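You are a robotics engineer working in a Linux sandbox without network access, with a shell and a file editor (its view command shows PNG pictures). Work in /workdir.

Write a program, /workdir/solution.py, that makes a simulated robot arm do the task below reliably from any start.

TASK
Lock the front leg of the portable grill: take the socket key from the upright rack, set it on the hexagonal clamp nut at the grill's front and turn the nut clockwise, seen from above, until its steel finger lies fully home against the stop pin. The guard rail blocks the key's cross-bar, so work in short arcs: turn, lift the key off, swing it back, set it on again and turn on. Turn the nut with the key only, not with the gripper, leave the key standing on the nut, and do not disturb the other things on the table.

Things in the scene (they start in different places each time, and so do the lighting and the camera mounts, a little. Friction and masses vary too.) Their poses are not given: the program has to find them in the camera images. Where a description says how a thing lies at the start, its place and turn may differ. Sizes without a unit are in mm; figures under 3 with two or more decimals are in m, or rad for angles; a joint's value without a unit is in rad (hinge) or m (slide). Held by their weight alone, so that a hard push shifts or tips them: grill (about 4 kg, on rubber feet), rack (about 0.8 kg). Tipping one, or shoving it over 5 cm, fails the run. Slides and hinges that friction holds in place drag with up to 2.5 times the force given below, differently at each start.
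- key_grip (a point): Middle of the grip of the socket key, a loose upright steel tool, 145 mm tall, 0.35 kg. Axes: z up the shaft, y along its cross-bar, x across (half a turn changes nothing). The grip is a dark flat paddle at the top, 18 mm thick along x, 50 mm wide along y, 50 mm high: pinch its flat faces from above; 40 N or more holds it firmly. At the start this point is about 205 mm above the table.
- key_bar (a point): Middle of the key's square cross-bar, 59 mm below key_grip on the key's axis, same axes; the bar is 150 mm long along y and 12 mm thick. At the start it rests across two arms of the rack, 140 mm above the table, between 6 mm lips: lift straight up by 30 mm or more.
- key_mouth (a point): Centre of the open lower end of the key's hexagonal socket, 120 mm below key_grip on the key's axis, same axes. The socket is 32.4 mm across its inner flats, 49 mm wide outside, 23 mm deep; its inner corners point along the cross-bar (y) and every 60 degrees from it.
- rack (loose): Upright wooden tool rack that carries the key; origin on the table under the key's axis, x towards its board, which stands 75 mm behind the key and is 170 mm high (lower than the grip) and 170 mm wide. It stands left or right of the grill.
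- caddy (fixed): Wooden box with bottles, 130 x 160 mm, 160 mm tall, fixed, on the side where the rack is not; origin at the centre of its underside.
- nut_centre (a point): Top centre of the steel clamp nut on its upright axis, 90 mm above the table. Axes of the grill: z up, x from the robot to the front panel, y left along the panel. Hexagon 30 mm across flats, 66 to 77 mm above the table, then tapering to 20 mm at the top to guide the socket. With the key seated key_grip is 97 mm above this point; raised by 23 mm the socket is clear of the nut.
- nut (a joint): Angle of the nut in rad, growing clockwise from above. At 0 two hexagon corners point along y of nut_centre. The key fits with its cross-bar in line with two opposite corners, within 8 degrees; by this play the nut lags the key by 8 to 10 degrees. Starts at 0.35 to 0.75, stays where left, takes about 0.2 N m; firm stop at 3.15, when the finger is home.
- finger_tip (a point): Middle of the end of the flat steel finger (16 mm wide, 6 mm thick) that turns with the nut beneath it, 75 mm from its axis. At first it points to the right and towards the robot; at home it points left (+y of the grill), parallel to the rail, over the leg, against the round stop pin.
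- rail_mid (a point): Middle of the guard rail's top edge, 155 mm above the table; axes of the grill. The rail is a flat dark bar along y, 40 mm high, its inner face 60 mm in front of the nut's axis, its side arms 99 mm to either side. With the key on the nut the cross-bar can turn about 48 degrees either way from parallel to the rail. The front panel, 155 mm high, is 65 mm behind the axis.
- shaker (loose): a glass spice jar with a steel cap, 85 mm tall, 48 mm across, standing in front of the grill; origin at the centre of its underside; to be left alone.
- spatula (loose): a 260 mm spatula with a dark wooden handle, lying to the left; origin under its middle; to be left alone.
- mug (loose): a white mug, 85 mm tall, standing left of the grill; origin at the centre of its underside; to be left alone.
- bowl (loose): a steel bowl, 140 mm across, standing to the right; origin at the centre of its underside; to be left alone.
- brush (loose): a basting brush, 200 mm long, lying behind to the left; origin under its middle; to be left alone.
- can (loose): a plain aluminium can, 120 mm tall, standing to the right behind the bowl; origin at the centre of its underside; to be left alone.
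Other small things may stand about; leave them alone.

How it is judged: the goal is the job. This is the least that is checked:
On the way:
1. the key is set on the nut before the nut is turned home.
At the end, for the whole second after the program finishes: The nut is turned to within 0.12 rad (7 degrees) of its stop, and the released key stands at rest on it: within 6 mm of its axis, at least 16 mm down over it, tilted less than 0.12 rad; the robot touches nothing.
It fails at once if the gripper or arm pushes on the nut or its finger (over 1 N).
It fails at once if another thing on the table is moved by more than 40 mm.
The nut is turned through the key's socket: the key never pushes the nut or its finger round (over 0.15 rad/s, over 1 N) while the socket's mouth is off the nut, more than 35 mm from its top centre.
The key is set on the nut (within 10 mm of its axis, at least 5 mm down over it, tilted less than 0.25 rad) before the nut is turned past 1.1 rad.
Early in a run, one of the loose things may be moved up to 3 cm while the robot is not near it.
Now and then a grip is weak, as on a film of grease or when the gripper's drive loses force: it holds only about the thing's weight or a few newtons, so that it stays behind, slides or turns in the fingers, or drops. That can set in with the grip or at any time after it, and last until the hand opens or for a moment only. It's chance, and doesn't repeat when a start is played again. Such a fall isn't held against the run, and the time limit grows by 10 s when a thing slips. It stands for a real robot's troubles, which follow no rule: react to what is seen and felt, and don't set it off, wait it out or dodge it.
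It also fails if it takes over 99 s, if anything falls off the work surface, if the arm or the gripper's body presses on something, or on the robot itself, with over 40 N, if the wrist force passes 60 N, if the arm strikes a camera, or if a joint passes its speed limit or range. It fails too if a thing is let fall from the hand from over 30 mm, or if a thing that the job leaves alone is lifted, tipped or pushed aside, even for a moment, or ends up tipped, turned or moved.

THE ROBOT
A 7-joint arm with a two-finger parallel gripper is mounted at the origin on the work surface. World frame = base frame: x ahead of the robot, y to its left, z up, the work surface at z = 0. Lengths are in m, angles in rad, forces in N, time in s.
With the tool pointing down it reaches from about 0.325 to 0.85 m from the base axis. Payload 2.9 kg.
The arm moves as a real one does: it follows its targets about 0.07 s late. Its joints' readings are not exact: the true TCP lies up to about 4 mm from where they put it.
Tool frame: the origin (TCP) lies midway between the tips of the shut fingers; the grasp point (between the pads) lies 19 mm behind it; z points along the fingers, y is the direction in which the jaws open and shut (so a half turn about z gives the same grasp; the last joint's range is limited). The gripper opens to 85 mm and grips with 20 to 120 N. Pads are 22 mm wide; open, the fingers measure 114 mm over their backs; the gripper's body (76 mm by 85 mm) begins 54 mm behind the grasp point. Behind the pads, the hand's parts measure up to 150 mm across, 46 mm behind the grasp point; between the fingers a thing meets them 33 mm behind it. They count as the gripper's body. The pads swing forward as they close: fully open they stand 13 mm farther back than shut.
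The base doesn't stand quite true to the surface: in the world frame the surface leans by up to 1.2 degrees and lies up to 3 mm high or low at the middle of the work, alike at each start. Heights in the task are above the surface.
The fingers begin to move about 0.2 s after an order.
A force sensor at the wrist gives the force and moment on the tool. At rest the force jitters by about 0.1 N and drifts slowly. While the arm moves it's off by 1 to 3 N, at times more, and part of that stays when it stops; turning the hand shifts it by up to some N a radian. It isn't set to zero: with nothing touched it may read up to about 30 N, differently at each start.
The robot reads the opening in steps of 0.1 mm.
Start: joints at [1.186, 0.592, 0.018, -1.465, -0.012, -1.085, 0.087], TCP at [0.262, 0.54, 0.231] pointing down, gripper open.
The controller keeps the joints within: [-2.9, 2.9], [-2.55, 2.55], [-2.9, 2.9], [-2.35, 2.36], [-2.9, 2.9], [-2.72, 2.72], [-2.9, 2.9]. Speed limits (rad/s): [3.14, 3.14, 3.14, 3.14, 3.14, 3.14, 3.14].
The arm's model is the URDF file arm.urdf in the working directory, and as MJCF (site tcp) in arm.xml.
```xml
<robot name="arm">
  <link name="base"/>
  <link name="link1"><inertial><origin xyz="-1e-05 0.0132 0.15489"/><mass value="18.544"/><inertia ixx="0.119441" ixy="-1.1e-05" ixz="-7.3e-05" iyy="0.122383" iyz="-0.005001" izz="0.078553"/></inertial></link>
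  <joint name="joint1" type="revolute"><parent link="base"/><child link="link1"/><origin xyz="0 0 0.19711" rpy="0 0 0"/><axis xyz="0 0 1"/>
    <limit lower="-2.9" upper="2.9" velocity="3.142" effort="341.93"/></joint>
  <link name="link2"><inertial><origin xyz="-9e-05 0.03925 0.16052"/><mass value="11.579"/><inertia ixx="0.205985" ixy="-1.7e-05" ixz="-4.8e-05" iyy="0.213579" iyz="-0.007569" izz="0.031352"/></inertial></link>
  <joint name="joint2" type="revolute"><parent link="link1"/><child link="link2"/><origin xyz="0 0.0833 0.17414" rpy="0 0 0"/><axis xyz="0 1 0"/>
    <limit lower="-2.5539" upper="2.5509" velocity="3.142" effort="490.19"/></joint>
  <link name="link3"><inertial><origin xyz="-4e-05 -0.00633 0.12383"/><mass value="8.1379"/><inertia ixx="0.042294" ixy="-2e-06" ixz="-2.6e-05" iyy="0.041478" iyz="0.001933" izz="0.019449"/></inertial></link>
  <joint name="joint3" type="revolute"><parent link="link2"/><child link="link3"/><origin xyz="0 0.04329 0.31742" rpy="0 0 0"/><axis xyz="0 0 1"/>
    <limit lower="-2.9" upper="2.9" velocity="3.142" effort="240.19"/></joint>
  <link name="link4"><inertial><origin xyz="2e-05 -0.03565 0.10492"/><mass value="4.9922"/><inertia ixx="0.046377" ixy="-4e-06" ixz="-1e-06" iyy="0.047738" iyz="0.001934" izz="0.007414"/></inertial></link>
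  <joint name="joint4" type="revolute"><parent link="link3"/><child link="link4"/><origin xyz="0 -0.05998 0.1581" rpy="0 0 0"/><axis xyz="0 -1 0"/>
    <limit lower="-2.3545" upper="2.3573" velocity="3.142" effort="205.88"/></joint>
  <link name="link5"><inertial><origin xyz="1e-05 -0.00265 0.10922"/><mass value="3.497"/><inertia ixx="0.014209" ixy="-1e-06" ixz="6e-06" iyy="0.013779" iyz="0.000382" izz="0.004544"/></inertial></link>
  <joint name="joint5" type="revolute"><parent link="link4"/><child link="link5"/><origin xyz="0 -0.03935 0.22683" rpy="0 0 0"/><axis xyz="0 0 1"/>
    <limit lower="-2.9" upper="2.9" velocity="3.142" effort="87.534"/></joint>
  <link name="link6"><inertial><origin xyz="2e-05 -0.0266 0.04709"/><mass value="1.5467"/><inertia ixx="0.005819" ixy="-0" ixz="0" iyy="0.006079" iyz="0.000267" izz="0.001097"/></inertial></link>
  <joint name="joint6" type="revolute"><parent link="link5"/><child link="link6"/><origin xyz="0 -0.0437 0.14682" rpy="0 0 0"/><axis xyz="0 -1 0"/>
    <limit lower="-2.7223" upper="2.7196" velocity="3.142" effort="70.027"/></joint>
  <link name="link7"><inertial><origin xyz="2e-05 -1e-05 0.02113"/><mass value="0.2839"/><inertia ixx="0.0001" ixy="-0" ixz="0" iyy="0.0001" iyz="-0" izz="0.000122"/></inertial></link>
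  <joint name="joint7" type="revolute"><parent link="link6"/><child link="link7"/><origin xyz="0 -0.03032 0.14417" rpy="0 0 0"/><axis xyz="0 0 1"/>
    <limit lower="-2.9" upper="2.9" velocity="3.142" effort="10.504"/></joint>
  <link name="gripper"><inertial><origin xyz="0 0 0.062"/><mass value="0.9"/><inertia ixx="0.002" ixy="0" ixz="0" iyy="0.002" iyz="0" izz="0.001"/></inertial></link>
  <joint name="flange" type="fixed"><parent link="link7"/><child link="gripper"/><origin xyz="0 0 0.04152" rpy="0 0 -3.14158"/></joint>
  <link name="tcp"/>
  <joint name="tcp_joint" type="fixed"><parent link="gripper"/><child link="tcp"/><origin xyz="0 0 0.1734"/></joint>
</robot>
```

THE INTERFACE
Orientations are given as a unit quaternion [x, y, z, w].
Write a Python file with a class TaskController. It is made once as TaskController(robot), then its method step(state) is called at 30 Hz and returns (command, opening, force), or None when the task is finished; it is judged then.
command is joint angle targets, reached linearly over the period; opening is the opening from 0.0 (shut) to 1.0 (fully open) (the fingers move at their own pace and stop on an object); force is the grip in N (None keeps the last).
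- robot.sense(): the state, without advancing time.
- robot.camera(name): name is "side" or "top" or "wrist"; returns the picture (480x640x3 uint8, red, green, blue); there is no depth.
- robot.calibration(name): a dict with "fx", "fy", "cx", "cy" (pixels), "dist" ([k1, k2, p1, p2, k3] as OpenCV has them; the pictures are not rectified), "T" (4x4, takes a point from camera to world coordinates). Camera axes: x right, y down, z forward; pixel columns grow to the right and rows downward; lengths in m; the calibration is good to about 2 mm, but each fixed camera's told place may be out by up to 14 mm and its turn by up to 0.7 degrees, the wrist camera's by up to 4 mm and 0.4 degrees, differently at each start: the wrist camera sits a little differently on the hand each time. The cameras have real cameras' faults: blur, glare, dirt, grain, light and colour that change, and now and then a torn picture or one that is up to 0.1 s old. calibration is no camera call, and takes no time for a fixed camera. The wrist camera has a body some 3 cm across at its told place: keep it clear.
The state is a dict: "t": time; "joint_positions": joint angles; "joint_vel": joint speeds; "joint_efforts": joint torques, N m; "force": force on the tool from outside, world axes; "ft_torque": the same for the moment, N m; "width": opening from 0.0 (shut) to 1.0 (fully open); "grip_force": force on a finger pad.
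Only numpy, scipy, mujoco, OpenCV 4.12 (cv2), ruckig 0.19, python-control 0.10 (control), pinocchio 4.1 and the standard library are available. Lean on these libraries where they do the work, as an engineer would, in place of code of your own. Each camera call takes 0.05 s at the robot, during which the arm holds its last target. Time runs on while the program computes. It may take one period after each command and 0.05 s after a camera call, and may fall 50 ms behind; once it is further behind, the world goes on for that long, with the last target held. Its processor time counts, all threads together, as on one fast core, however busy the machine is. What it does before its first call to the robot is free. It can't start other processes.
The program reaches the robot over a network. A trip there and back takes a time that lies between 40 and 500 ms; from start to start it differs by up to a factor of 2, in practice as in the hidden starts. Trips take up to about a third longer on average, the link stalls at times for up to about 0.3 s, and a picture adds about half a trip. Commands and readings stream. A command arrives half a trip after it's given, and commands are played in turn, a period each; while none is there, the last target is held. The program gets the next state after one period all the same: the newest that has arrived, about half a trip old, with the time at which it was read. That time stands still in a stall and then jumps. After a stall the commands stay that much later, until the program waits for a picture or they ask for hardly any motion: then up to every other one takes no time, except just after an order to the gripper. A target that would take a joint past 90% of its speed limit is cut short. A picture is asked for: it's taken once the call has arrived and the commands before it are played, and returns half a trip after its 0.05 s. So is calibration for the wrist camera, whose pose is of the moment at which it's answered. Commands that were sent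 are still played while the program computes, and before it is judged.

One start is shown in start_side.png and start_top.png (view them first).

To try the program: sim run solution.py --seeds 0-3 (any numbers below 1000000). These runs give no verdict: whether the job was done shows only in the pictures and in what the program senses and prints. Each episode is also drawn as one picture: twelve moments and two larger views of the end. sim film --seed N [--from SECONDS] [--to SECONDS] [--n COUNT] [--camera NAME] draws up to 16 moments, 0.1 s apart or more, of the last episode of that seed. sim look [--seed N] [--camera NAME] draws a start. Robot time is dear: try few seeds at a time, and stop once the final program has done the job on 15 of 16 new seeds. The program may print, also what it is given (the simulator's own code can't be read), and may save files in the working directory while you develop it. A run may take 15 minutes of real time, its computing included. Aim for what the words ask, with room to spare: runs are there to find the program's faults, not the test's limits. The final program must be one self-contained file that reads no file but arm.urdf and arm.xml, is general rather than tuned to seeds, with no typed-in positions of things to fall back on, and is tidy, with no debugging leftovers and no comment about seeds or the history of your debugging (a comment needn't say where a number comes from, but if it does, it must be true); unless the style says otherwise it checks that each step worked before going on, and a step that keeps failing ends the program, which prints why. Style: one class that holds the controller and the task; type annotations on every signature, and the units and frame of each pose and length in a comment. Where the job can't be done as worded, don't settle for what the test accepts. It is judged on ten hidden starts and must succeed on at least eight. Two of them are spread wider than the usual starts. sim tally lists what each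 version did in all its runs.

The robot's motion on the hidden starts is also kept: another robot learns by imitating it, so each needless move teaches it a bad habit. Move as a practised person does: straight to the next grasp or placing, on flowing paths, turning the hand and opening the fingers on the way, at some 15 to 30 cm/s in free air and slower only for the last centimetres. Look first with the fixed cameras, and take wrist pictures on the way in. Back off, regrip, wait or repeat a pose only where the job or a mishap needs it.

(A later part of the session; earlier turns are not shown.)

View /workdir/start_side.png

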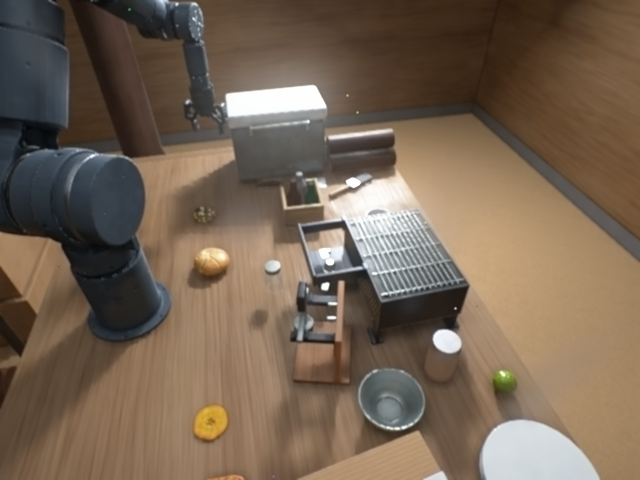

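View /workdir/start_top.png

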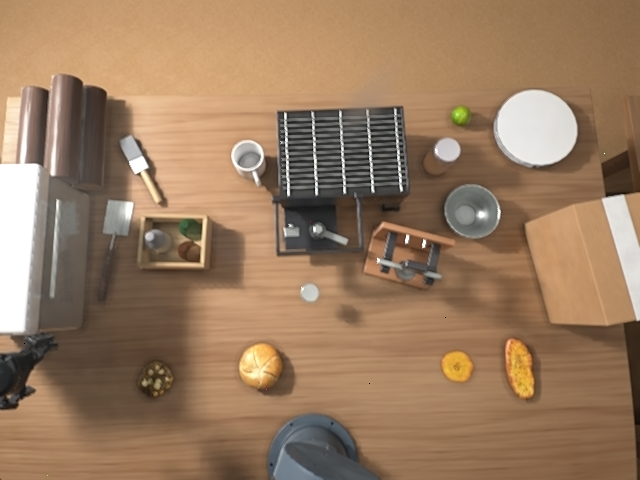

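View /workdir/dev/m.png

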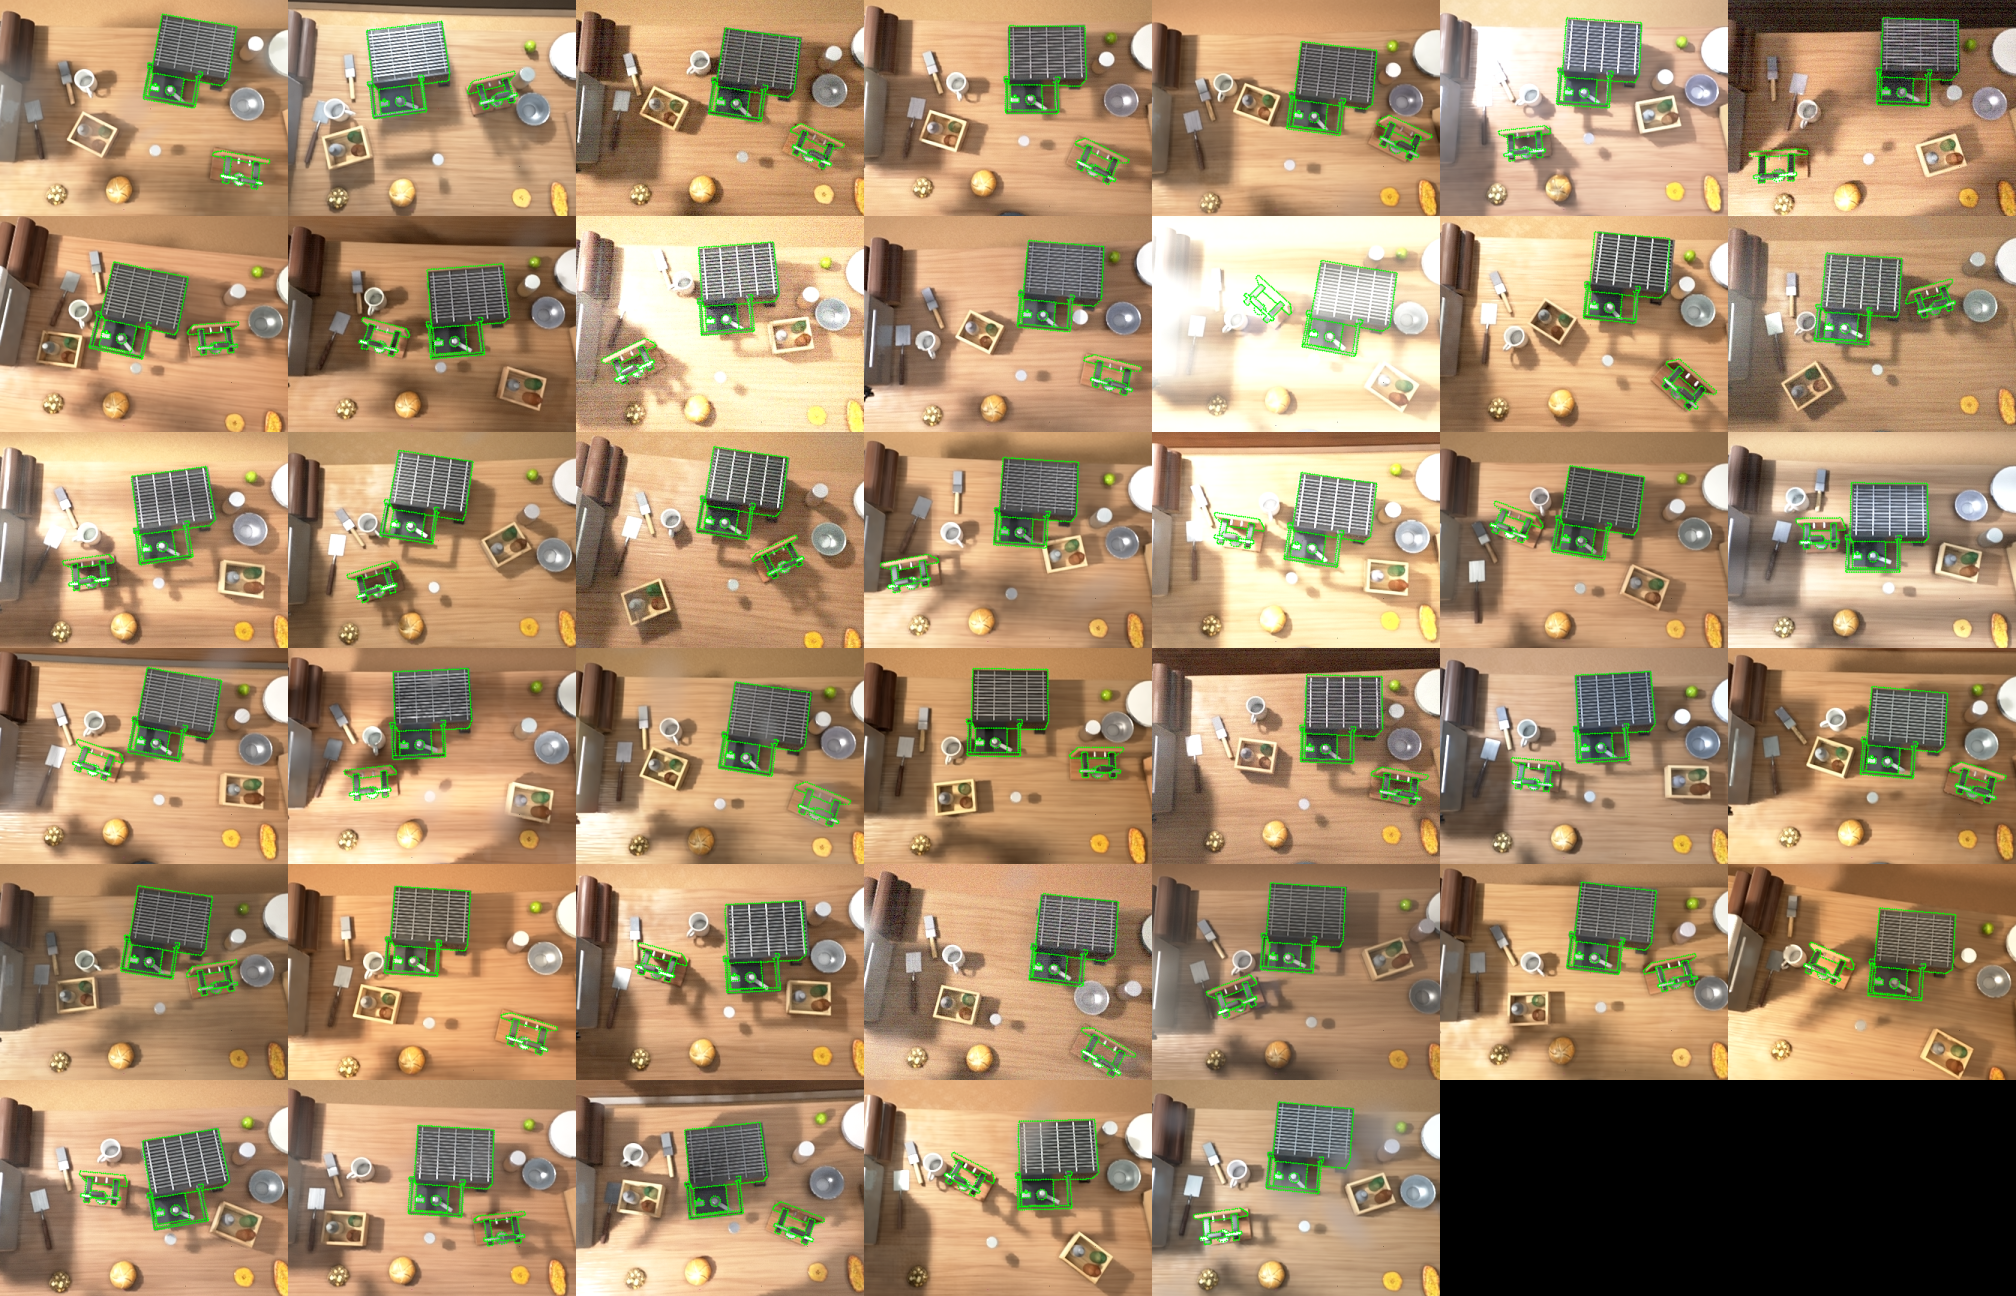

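```bash
cd /workdir; mkdir -p dev/log; cat > dev/dbg_tail.py <<'E'

import pickle as _pk, time as _tm, sys as _sys
_Base=TaskController
class _Rob:
    def __init__(s,r,L): s.r=r; s.L=L
    def camera(s,n):
        p=s.r.camera(n); s.L['pics'].append((n,p,s.r.sense())); return p
    def calibration(s,n):
        c=s.r.calibration(n); s.L['cal'][n]=c; return c
    def sense(s): return s.r.sense()
class TaskController(_Base):
    def __init__(s,robot):
        s.L=dict(pics=[],cal={},log=[],fits=[]); super().__init__(_Rob(robot,s.L)); s.ph=''
    def _fit(s,view,shape,start,spread,reaches,cover=()):
        p,m=super()._fit(view,shape,start,spread,reaches,cover)
        n=[k for k,v in s.shapes.items() if v is shape][0]
        o=s._visible(view,shape,p,cover)
        s.L['fits'].append((len(s.L['pics'])-1,n,p,m,s._project(view,p,o['points']),start,view['T'].copy()))
        return p,m
    def step(s,st):
        t=_tm.process_time()
        try: r=super().step(st)
        except Exception as e:
            import traceback; print(traceback.format_exc()); r=None
        g=s.job; ph=[]
        while g is not None and hasattr(g,'gi_code'): ph.append(g.gi_code.co_name); g=g.gi_yieldfrom
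        s.L['log'].append(dict(st=st,q=s.joints.copy(),op=s.opening,ph='/'.join(ph[1:]),load=s._load(),held=s.held.copy(),grill=s.grill.copy(),nut=s.nut,cpu=_tm.process_time()-t,mount=s.mount.copy()))
        if r is None: _pk.dump(s.L,open(f'/workdir/dev/log/new_{s.L["cal"]["top"]["T"][0,3]:.6f}_{_tm.time():.2f}.pkl','wb')); print('id',f'{s.L["cal"]["top"]["T"][0,3]:.6f}')
        return r
E
cat > dev/go.sh <<'E'
#!/bin/bash
# usage: go.sh seeds [extra file]
cd /workdir; cat solution.py dev/dbg_tail.py $2 > dev/dbg.py
sim run dev/dbg.py --seeds $1 | tee dev/out.txt
python - <<'P'
import re,glob,os
t=open('/workdir/dev/out.txt').read()
for blk in re.split(r'(?m)^(?=seed \d+:)',t):
    m=re.match(r'seed (\d+):',blk); i=re.search(r'id (\S+)',blk)
    if m and i:
        for f in sorted(glob.glob(f'/workdir/dev/log/new_{i[1]}_*')): os.rename(f,f'/workdir/dev/log/{m[1]}.pkl')
P
E
chmod +x dev/go.sh
cat > dev/an.py <<'E'
import sys; sys.path.insert(0,'/workdir/dev')
from common import *
from scipy.spatial.transform import Rotation as Rot
import matplotlib; matplotlib.use('Agg'); import matplotlib.pyplot as plt
def vec(a,b): r=np.linalg.inv(a)@b; return np.r_[r[:3,3]*1e3,np.degrees(Rot.from_matrix(r[:3,:3]).as_rotvec())]
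np.set_printoptions(precision=1)
G=np.array([[0,1,0,0],[1,0,0,0],[0,0,-1,.101],[0,0,0,1.]])
rows=[]
for s in sys.argv[1:]:
    L=pickle.load(open(f'/workdir/dev/log/{s}.pkl','rb')); print('== seed',s); ims={}
    for i,n,p,mt,px,st,T in L['fits']:
        nm,im,stt=L['pics'][i]; im=ims.setdefault(i,im.copy())
        for u in px: cv2.circle(im,tuple(np.round(u*8).astype(int)),6,dict(key=(255,0,0),finger=(0,0,255)).get(n,(0,255,0)),-1,8,3)
        ex=vec(G,np.linalg.inv(fk(stt['joint_positions']))@p) if n=='key' else vec(np.eye(4),p) if n!='pads' else vec(fk(stt['joint_positions']),p)
        print(f'{i} t={stt["t"]:.1f} {n:6s} m={mt:.2f} n={len(px)} d={vec(st,p)} abs={ex}')
    rows+=[v[:420,100:600] for v in ims.values()]
    g=L['log']; t=np.array([e['st']['t'] for e in g]); ph=[e['ph'] for e in g]
    print('cpu',[round(e['cpu'],2) for e in g if e['cpu']>.03])
    f,a=plt.subplots(5,1,figsize=(18,14),sharex=True); ld=np.array([e['load'] for e in g])
    a[0].plot(t,ld[:,:3]); a[1].plot(t,ld[:,3:]); 
    V=np.array([vec(e['grill'],fk(e['st']['joint_positions'])@e['held']) for e in g]); Vc=np.array([vec(e['grill'],fk(e['q'])@e['held']) for e in g])
    a[2].plot(t,V[:,:2]); a[2].plot(t,Vc[:,:2],':'); a[2].set_ylim(-5,5); a[3].plot(t,V[:,2],t,-V[:,5]); a[3].plot(t,Vc[:,2],':',t,-Vc[:,5],':'); a[3].plot(t,[np.degrees(e['nut']) for e in g])
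    a[4].plot(t,[e['st']['width']*85 for e in g],t,[e['st']['grip_force'] for e in g])
    for i in range(1,len(g)):
        if ph[i]!=ph[i-1]:
            for x in a: x.axvline(t[i],c='k',lw=.3)
            a[4].text(t[i],0,ph[i],rotation=90,size=8)
    for x in a: x.grid(axis='y')
    plt.tight_layout(); plt.savefig(f'/workdir/dev/plot{s}.png',dpi=100)
while len(rows)%4: rows.append(rows[0]*0)
save('m.png',np.vstack([np.hstack(rows[i:i+4]) for i in range(0,len(rows),4)]))
E
sed -i 's/self.shapes\["rack"\], 0.85/self.shapes["rack"], 1.1/' solution.py
dev/go.sh 1; python dev/an.py 1
```

View /workdir/dev/m.png

View /workdir/dev/plot1.png

```text
seed 1: ran (52.03 s, 0.23 s of it while the program computed)
  peaks (forces smoothed over 0.04 s; joint_speed as a share of its limit): {'wrist_N': 19.87, 'joint_speed': 0.43}
  printed:
    id 0.321819
seed 1 drawn, picture: /workdir/pics/film_5_1.png
1 run
== seed 1
1 t=4.9 pads   m=0.88 n=42 d=[-0.6 -0.6  0.9  0.  -0.  -0. ] abs=[-1.6 -2.6 -2.1  0.  -0.  -0. ]
1 t=4.9 rack   m=0.74 n=179 d=[-1.1 -1.6  1.2 -0.7  0.1  0. ] abs=[ 587.9 -250.3    1.2   -0.7    0.    14.6]
1 t=4.9 key    m=0.76 n=108 d=[-0.3 -0.4 -1.  -0.2  0.2 -0.1] abs=[  1.7 -22.7 -95.8  -0.9   0.4  -0.1]
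2 t=9.5 key    m=0.60 n=65 d=[ 0.7  0.4  1.2 -0.3 -0.2 -0.6] abs=[ 0.7  0.4  1.2 -0.3 -0.2 -0.6]
2 t=9.5 grill  m=0.86 n=194 d=[ 1.2 -4.2 -1.  -1.4 -0.3  1.2] abs=[613.  131.3  -1.   -1.3  -0.4   9.5]
2 t=9.5 finger m=0.81 n=27 d=[ 0.   0.  -0.  -0.   0.   1.3] abs=[613.  131.3  -1.   -1.2  -0.8 -19. ]
3 t=15.4 key    m=0.72 n=65 d=[ 0.3 -0.   0.4 -0.1 -0.2 -0.3] abs=[ 1.   0.4  1.6 -0.4 -0.5 -0.9]
3 t=15.4 grill  m=0.94 n=186 d=[0.4 0.  2.  0.  0.3 0. ] abs=[613.4 131.5   1.   -1.3  -0.1   9.5]
3 t=15.4 finger m=0.86 n=36 d=[ 0.  -0.   0.   0.   0.   0.4] abs=[613.4 131.5   1.   -1.   -1.  -64.6]
4 t=20.2 key    m=0.69 n=65 d=[ 0.  -0.1  0.2 -0.1 -0.1 -0. ] abs=[ 1.1  0.3  1.8 -0.4 -0.5 -0.9]
4 t=20.2 grill  m=0.90 n=189 d=[-0.6 -1.  -1.2 -0.1  0.1  0.1] abs=[613.  130.4  -0.1  -1.5  -0.1   9.7]
4 t=20.2 finger m=0.84 n=37 d=[ 0.   0.  -0.  -0.   0.   0.3] abs=[613.  130.4  -0.1  -1.2  -1.  -66.9]
5 t=25.0 key    m=0.74 n=61 d=[ 0.  -0.  -0.  -0.  -0.1 -0. ] abs=[ 1.1  0.3  1.8 -0.4 -0.6 -0.9]
5 t=25.0 grill  m=0.90 n=186 d=[ 0.6  2.   1.3  0.1 -0.   0.4] abs=[613.2 132.5   1.1  -1.3  -0.1  10. ]
5 t=25.0 finger m=0.81 n=37 d=[ 0.  -0.   0.   0.   0.   0.5] abs=[613.2 132.5   1.1  -1.   -1.  -68.5]
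6 t=30.0 key    m=0.66 n=65 d=[-0.   0.  -0.   0.   0.1  0. ] abs=[ 1.1  0.3  1.7 -0.4 -0.5 -0.9]
6 t=30.0 grill  m=0.93 n=189 d=[ 0.1 -1.2 -0.9  0.  -0.  -0.5] abs=[613.5 131.3   0.3  -1.3  -0.1   9.5]
6 t=30.0 finger m=0.78 n=37 d=[ 0.   0.   0.  -0.   0.   0.7] abs=[613.5 131.3   0.3  -1.   -1.  -69.9]
7 t=34.9 key    m=0.72 n=61 d=[ 0.1 -0.1  0.2 -0.1 -0.1  0. ] abs=[ 1.2  0.2  2.  -0.5 -0.6 -0.9]
7 t=34.9 grill  m=0.95 n=186 d=[-0.6  0.2 -0.3 -0.   0.1 -0. ] abs=[612.9 131.4  -0.1  -1.3  -0.    9.5]
7 t=34.9 finger m=0.79 n=43 d=[ 0.  -0.  -0.   0.   0.   0.1] abs=[ 612.9  131.4   -0.1   -0.6   -1.5 -119.8]
8 t=39.7 key    m=0.74 n=61 d=[ 0.1  0.  -0.   0.  -0.   0. ] abs=[ 1.2  0.2  1.9 -0.5 -0.6 -0.9]
8 t=39.7 grill  m=0.94 n=186 d=[-0.4  1.1  0.1 -0.1  0.   0.3] abs=[612.3 132.5  -0.   -1.4   0.    9.8]
8 t=39.7 finger m=0.70 n=37 d=[ 0.  -0.  -0.   0.   0.  -0.9] abs=[ 612.3  132.5   -0.    -0.6   -1.6 -127.4]
9 t=44.4 key    m=0.72 n=61 d=[-0.1 -0.  -0.   0.   0.  -0. ] abs=[ 1.1  0.2  1.9 -0.5 -0.6 -0.9]
9 t=44.4 grill  m=0.92 n=185 d=[ 0.7  0.3 -0.3 -0.  -0.1 -0. ] abs=[612.9 132.8  -0.3  -1.4  -0.1   9.8]
9 t=44.4 finger m=0.70 n=33 d=[ 0.   0.   0.  -0.   0.  -0.5] abs=[ 612.9  132.8   -0.3   -0.5   -1.7 -128.2]
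cpu [0.24, 0.04, 0.07, 0.06, 0.06, 0.06, 0.06, 0.06, 0.05, 0.05]
```

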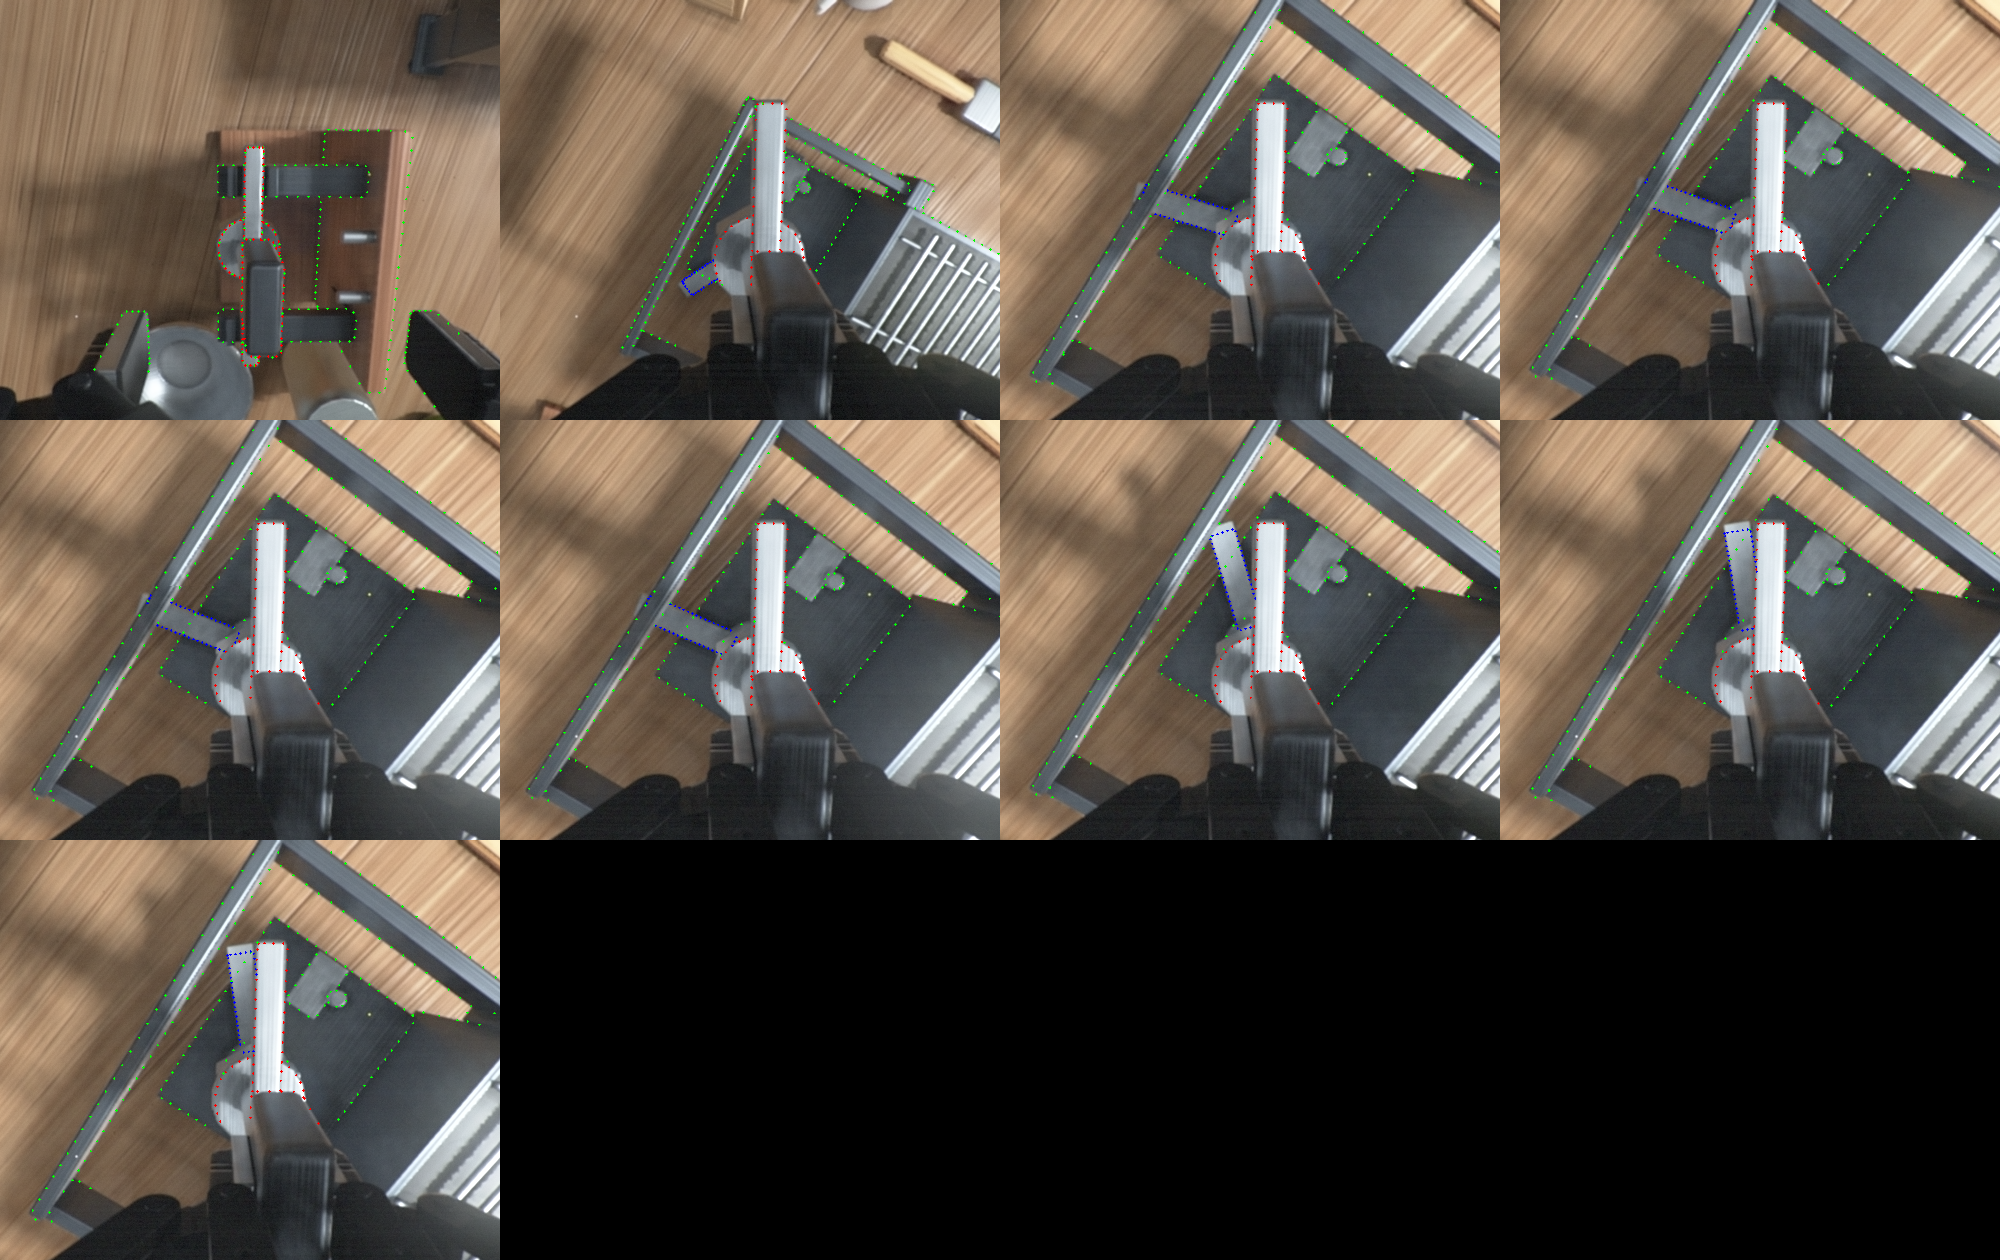

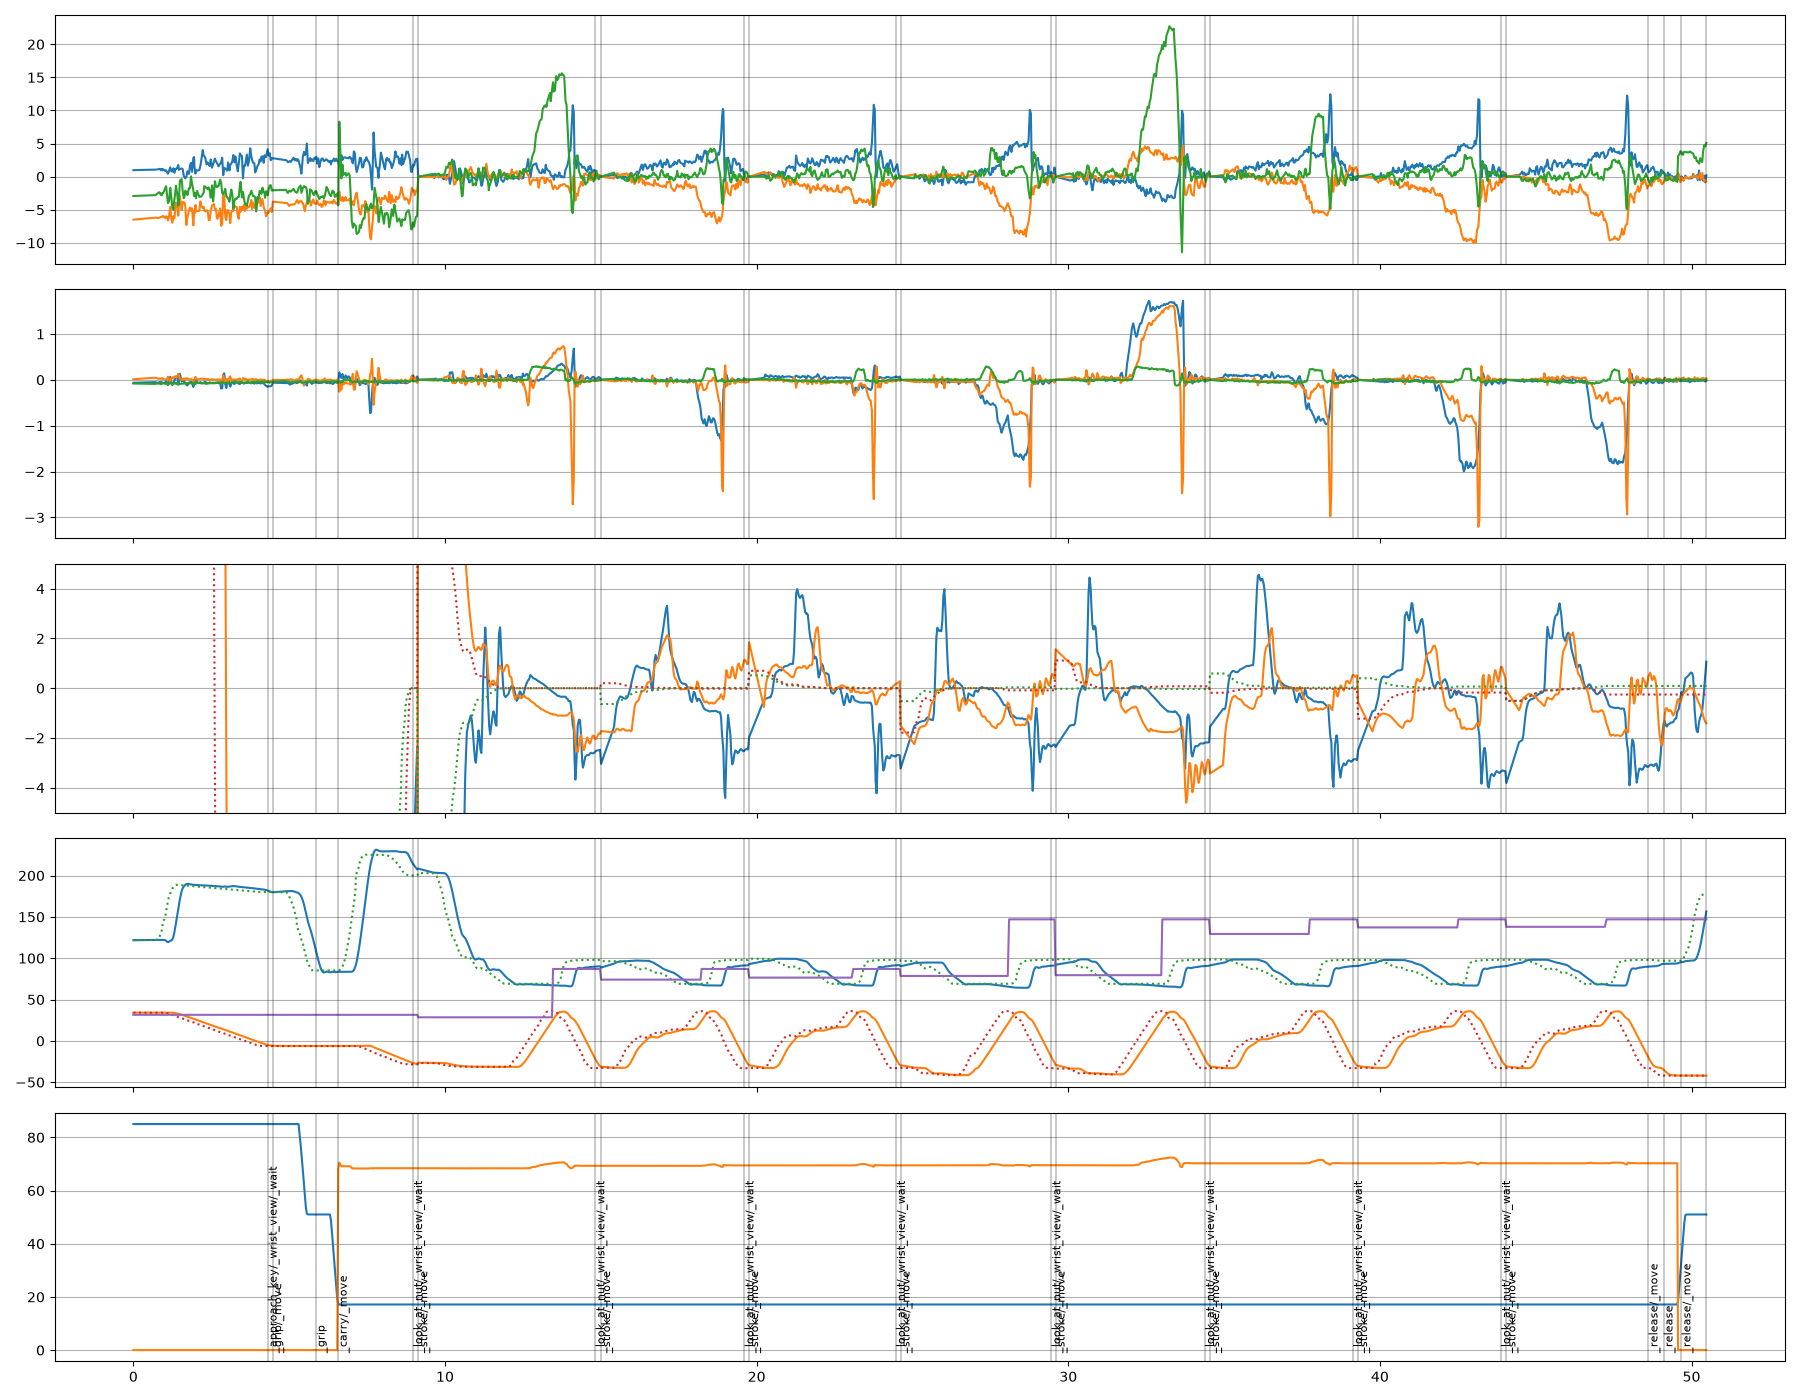

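```bash
cd /workdir/dev; cat > an2.py <<'E'
import sys
from common import *
import matplotlib; matplotlib.use('Agg'); import matplotlib.pyplot as plt
L=pickle.load(open(f'log/{sys.argv[1]}.pkl','rb')); g=L['log']; t=np.array([e['st']['t'] for e in g]); Q=np.array([e['st']['joint_positions'] for e in g]); C=np.array([e['q'] for e in g]); E=np.array([e['st']['joint_efforts'] for e in g])
a0,a1=float(sys.argv[2]),float(sys.argv[3]); k=(t>a0)&(t<a1); n=np.arange(len(t))
print(np.round(np.diff(t[k]),3))
lag=min(np.arange(3,16,.25),key=lambda l:np.abs(np.interp(n-l,n,C[:,6])-Q[:,6])[k].mean()); print(lag)
f,a=plt.subplots(7,3,figsize=(20,15),sharex=True)
for j in range(7):
    c=np.interp(n-lag,n,C[:,j]); a[j,0].plot(t[k],c[k],t[k],Q[k,j]); a[j,1].plot(t[k],1e3*(c-Q[:,j])[k]); a[j,1].grid(); a[j,2].plot(t[k],E[k,j])
plt.tight_layout(); plt.savefig('m.png',dpi=95)
E
python an2.py 1 4.5 20
```

View /workdir/dev/m.png

```text
[0.033 0.025 0.033 0.025 0.033 0.058 0.033 0.033 0.033 0.033 0.    0.025 0.033 0.067 0.025 0.05  0.033 0.025 0.033 0.033 0.033 0.05  0.025 0.017 0.033 0.05
 0.025 0.033 0.033 0.033 0.033 0.033 0.042 0.033 0.033 0.033 0.033 0.025 0.033 0.042 0.033 0.033 0.033 0.017 0.033 0.042 0.033 0.042 0.033 0.033 0.033 0.033
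 0.033 0.033 0.033 0.033 0.033 0.025 0.033 0.042 0.033 0.033 0.033 0.033 0.033 0.033 0.025 0.    0.033 0.075 0.025 0.033 0.042 0.033 0.042 0.025 0.033 0.033
 0.033 0.025 0.033 0.025 0.033 0.025 0.025 0.033 0.05  0.042 0.033 0.008 0.033 0.033 0.033 0.067 0.033 0.033 0.033 0.033 0.033 0.025 0.025 0.033 0.042 0.042
 0.033 0.025 0.033 0.033 0.033 0.05  0.017 0.025 0.033 0.05  0.017 0.033 0.05  0.033 0.042 0.025 0.025 0.042 0.033 0.025 0.033 0.042 0.033 0.483 0.033 0.033
 0.042 0.033 0.033 0.033 0.033 0.042 0.033 0.008 0.033 0.025 0.033 0.05  0.033 0.033 0.033 0.008 0.033 0.058 0.042 0.033 0.025 0.033 0.025 0.033 0.058 0.025
 0.033 0.017 0.033 0.05  0.033 0.008 0.033 0.05  0.033 0.033 0.042 0.033 0.025 0.033 0.05  0.033 0.025 0.033 0.    0.025 0.033 0.067 0.033 0.05  0.033 0.008
 0.033 0.05  0.033 0.025 0.033 0.025 0.033 0.05  0.033 0.033 0.008 0.033 0.058 0.033 0.042 0.025 0.033 0.033 0.033 0.025 0.033 0.017 0.017 0.033 0.058 0.05
 0.033 0.033 0.033 0.033 0.033 0.033 0.017 0.033 0.05  0.033 0.033 0.025 0.017 0.033 0.058 0.033 0.033 0.025 0.033 0.042 0.033 0.008 0.033 0.058 0.033 0.033
 0.033 0.033 0.008 0.017 0.033 0.075 0.025 0.042 0.033 0.025 0.033 0.042 0.033 0.033 0.033 0.025 0.033 0.025 0.033 0.042 0.042 0.033 0.033 0.033 0.025 0.033
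 0.042 0.033 0.033 0.025 0.025 0.033 0.042 0.042 0.033 0.033 0.033 0.025 0.033 0.008 0.033 0.067 0.042 0.033 0.017 0.033 0.042 0.033 0.033 0.025 0.033 0.042
 0.033 0.042 0.033 0.417 0.033 0.033 0.033 0.008 0.    0.083 0.042 0.025 0.033 0.025 0.033 0.05  0.033 0.033 0.033 0.033 0.033 0.    0.033 0.058 0.042 0.033
 0.017 0.008 0.033 0.075 0.025 0.033 0.042 0.033 0.033 0.033 0.033 0.025 0.033 0.042 0.033 0.033 0.025 0.008 0.033 0.042 0.033 0.067 0.017 0.033 0.033 0.033
 0.033 0.033 0.042 0.033 0.033 0.017 0.017 0.033 0.067 0.008 0.033 0.067 0.017 0.033 0.033 0.042 0.042 0.033 0.017 0.033 0.017 0.025 0.058 0.033 0.025 0.033
 0.05  0.025 0.033 0.033 0.033 0.042 0.033 0.033 0.025 0.017 0.033 0.058 0.042 0.033 0.025 0.033 0.042 0.025 0.033 0.033 0.033 0.017 0.025 0.033 0.058 0.033
 0.033 0.033 0.033 0.033 0.025 0.017 0.033 0.025 0.033 0.025 0.033 0.075 0.025 0.033 0.033 0.033 0.033 0.042 0.033 0.033 0.033 0.025 0.033 0.042 0.033 0.017
 0.033 0.05  0.017 0.017 0.033]
10.75
```

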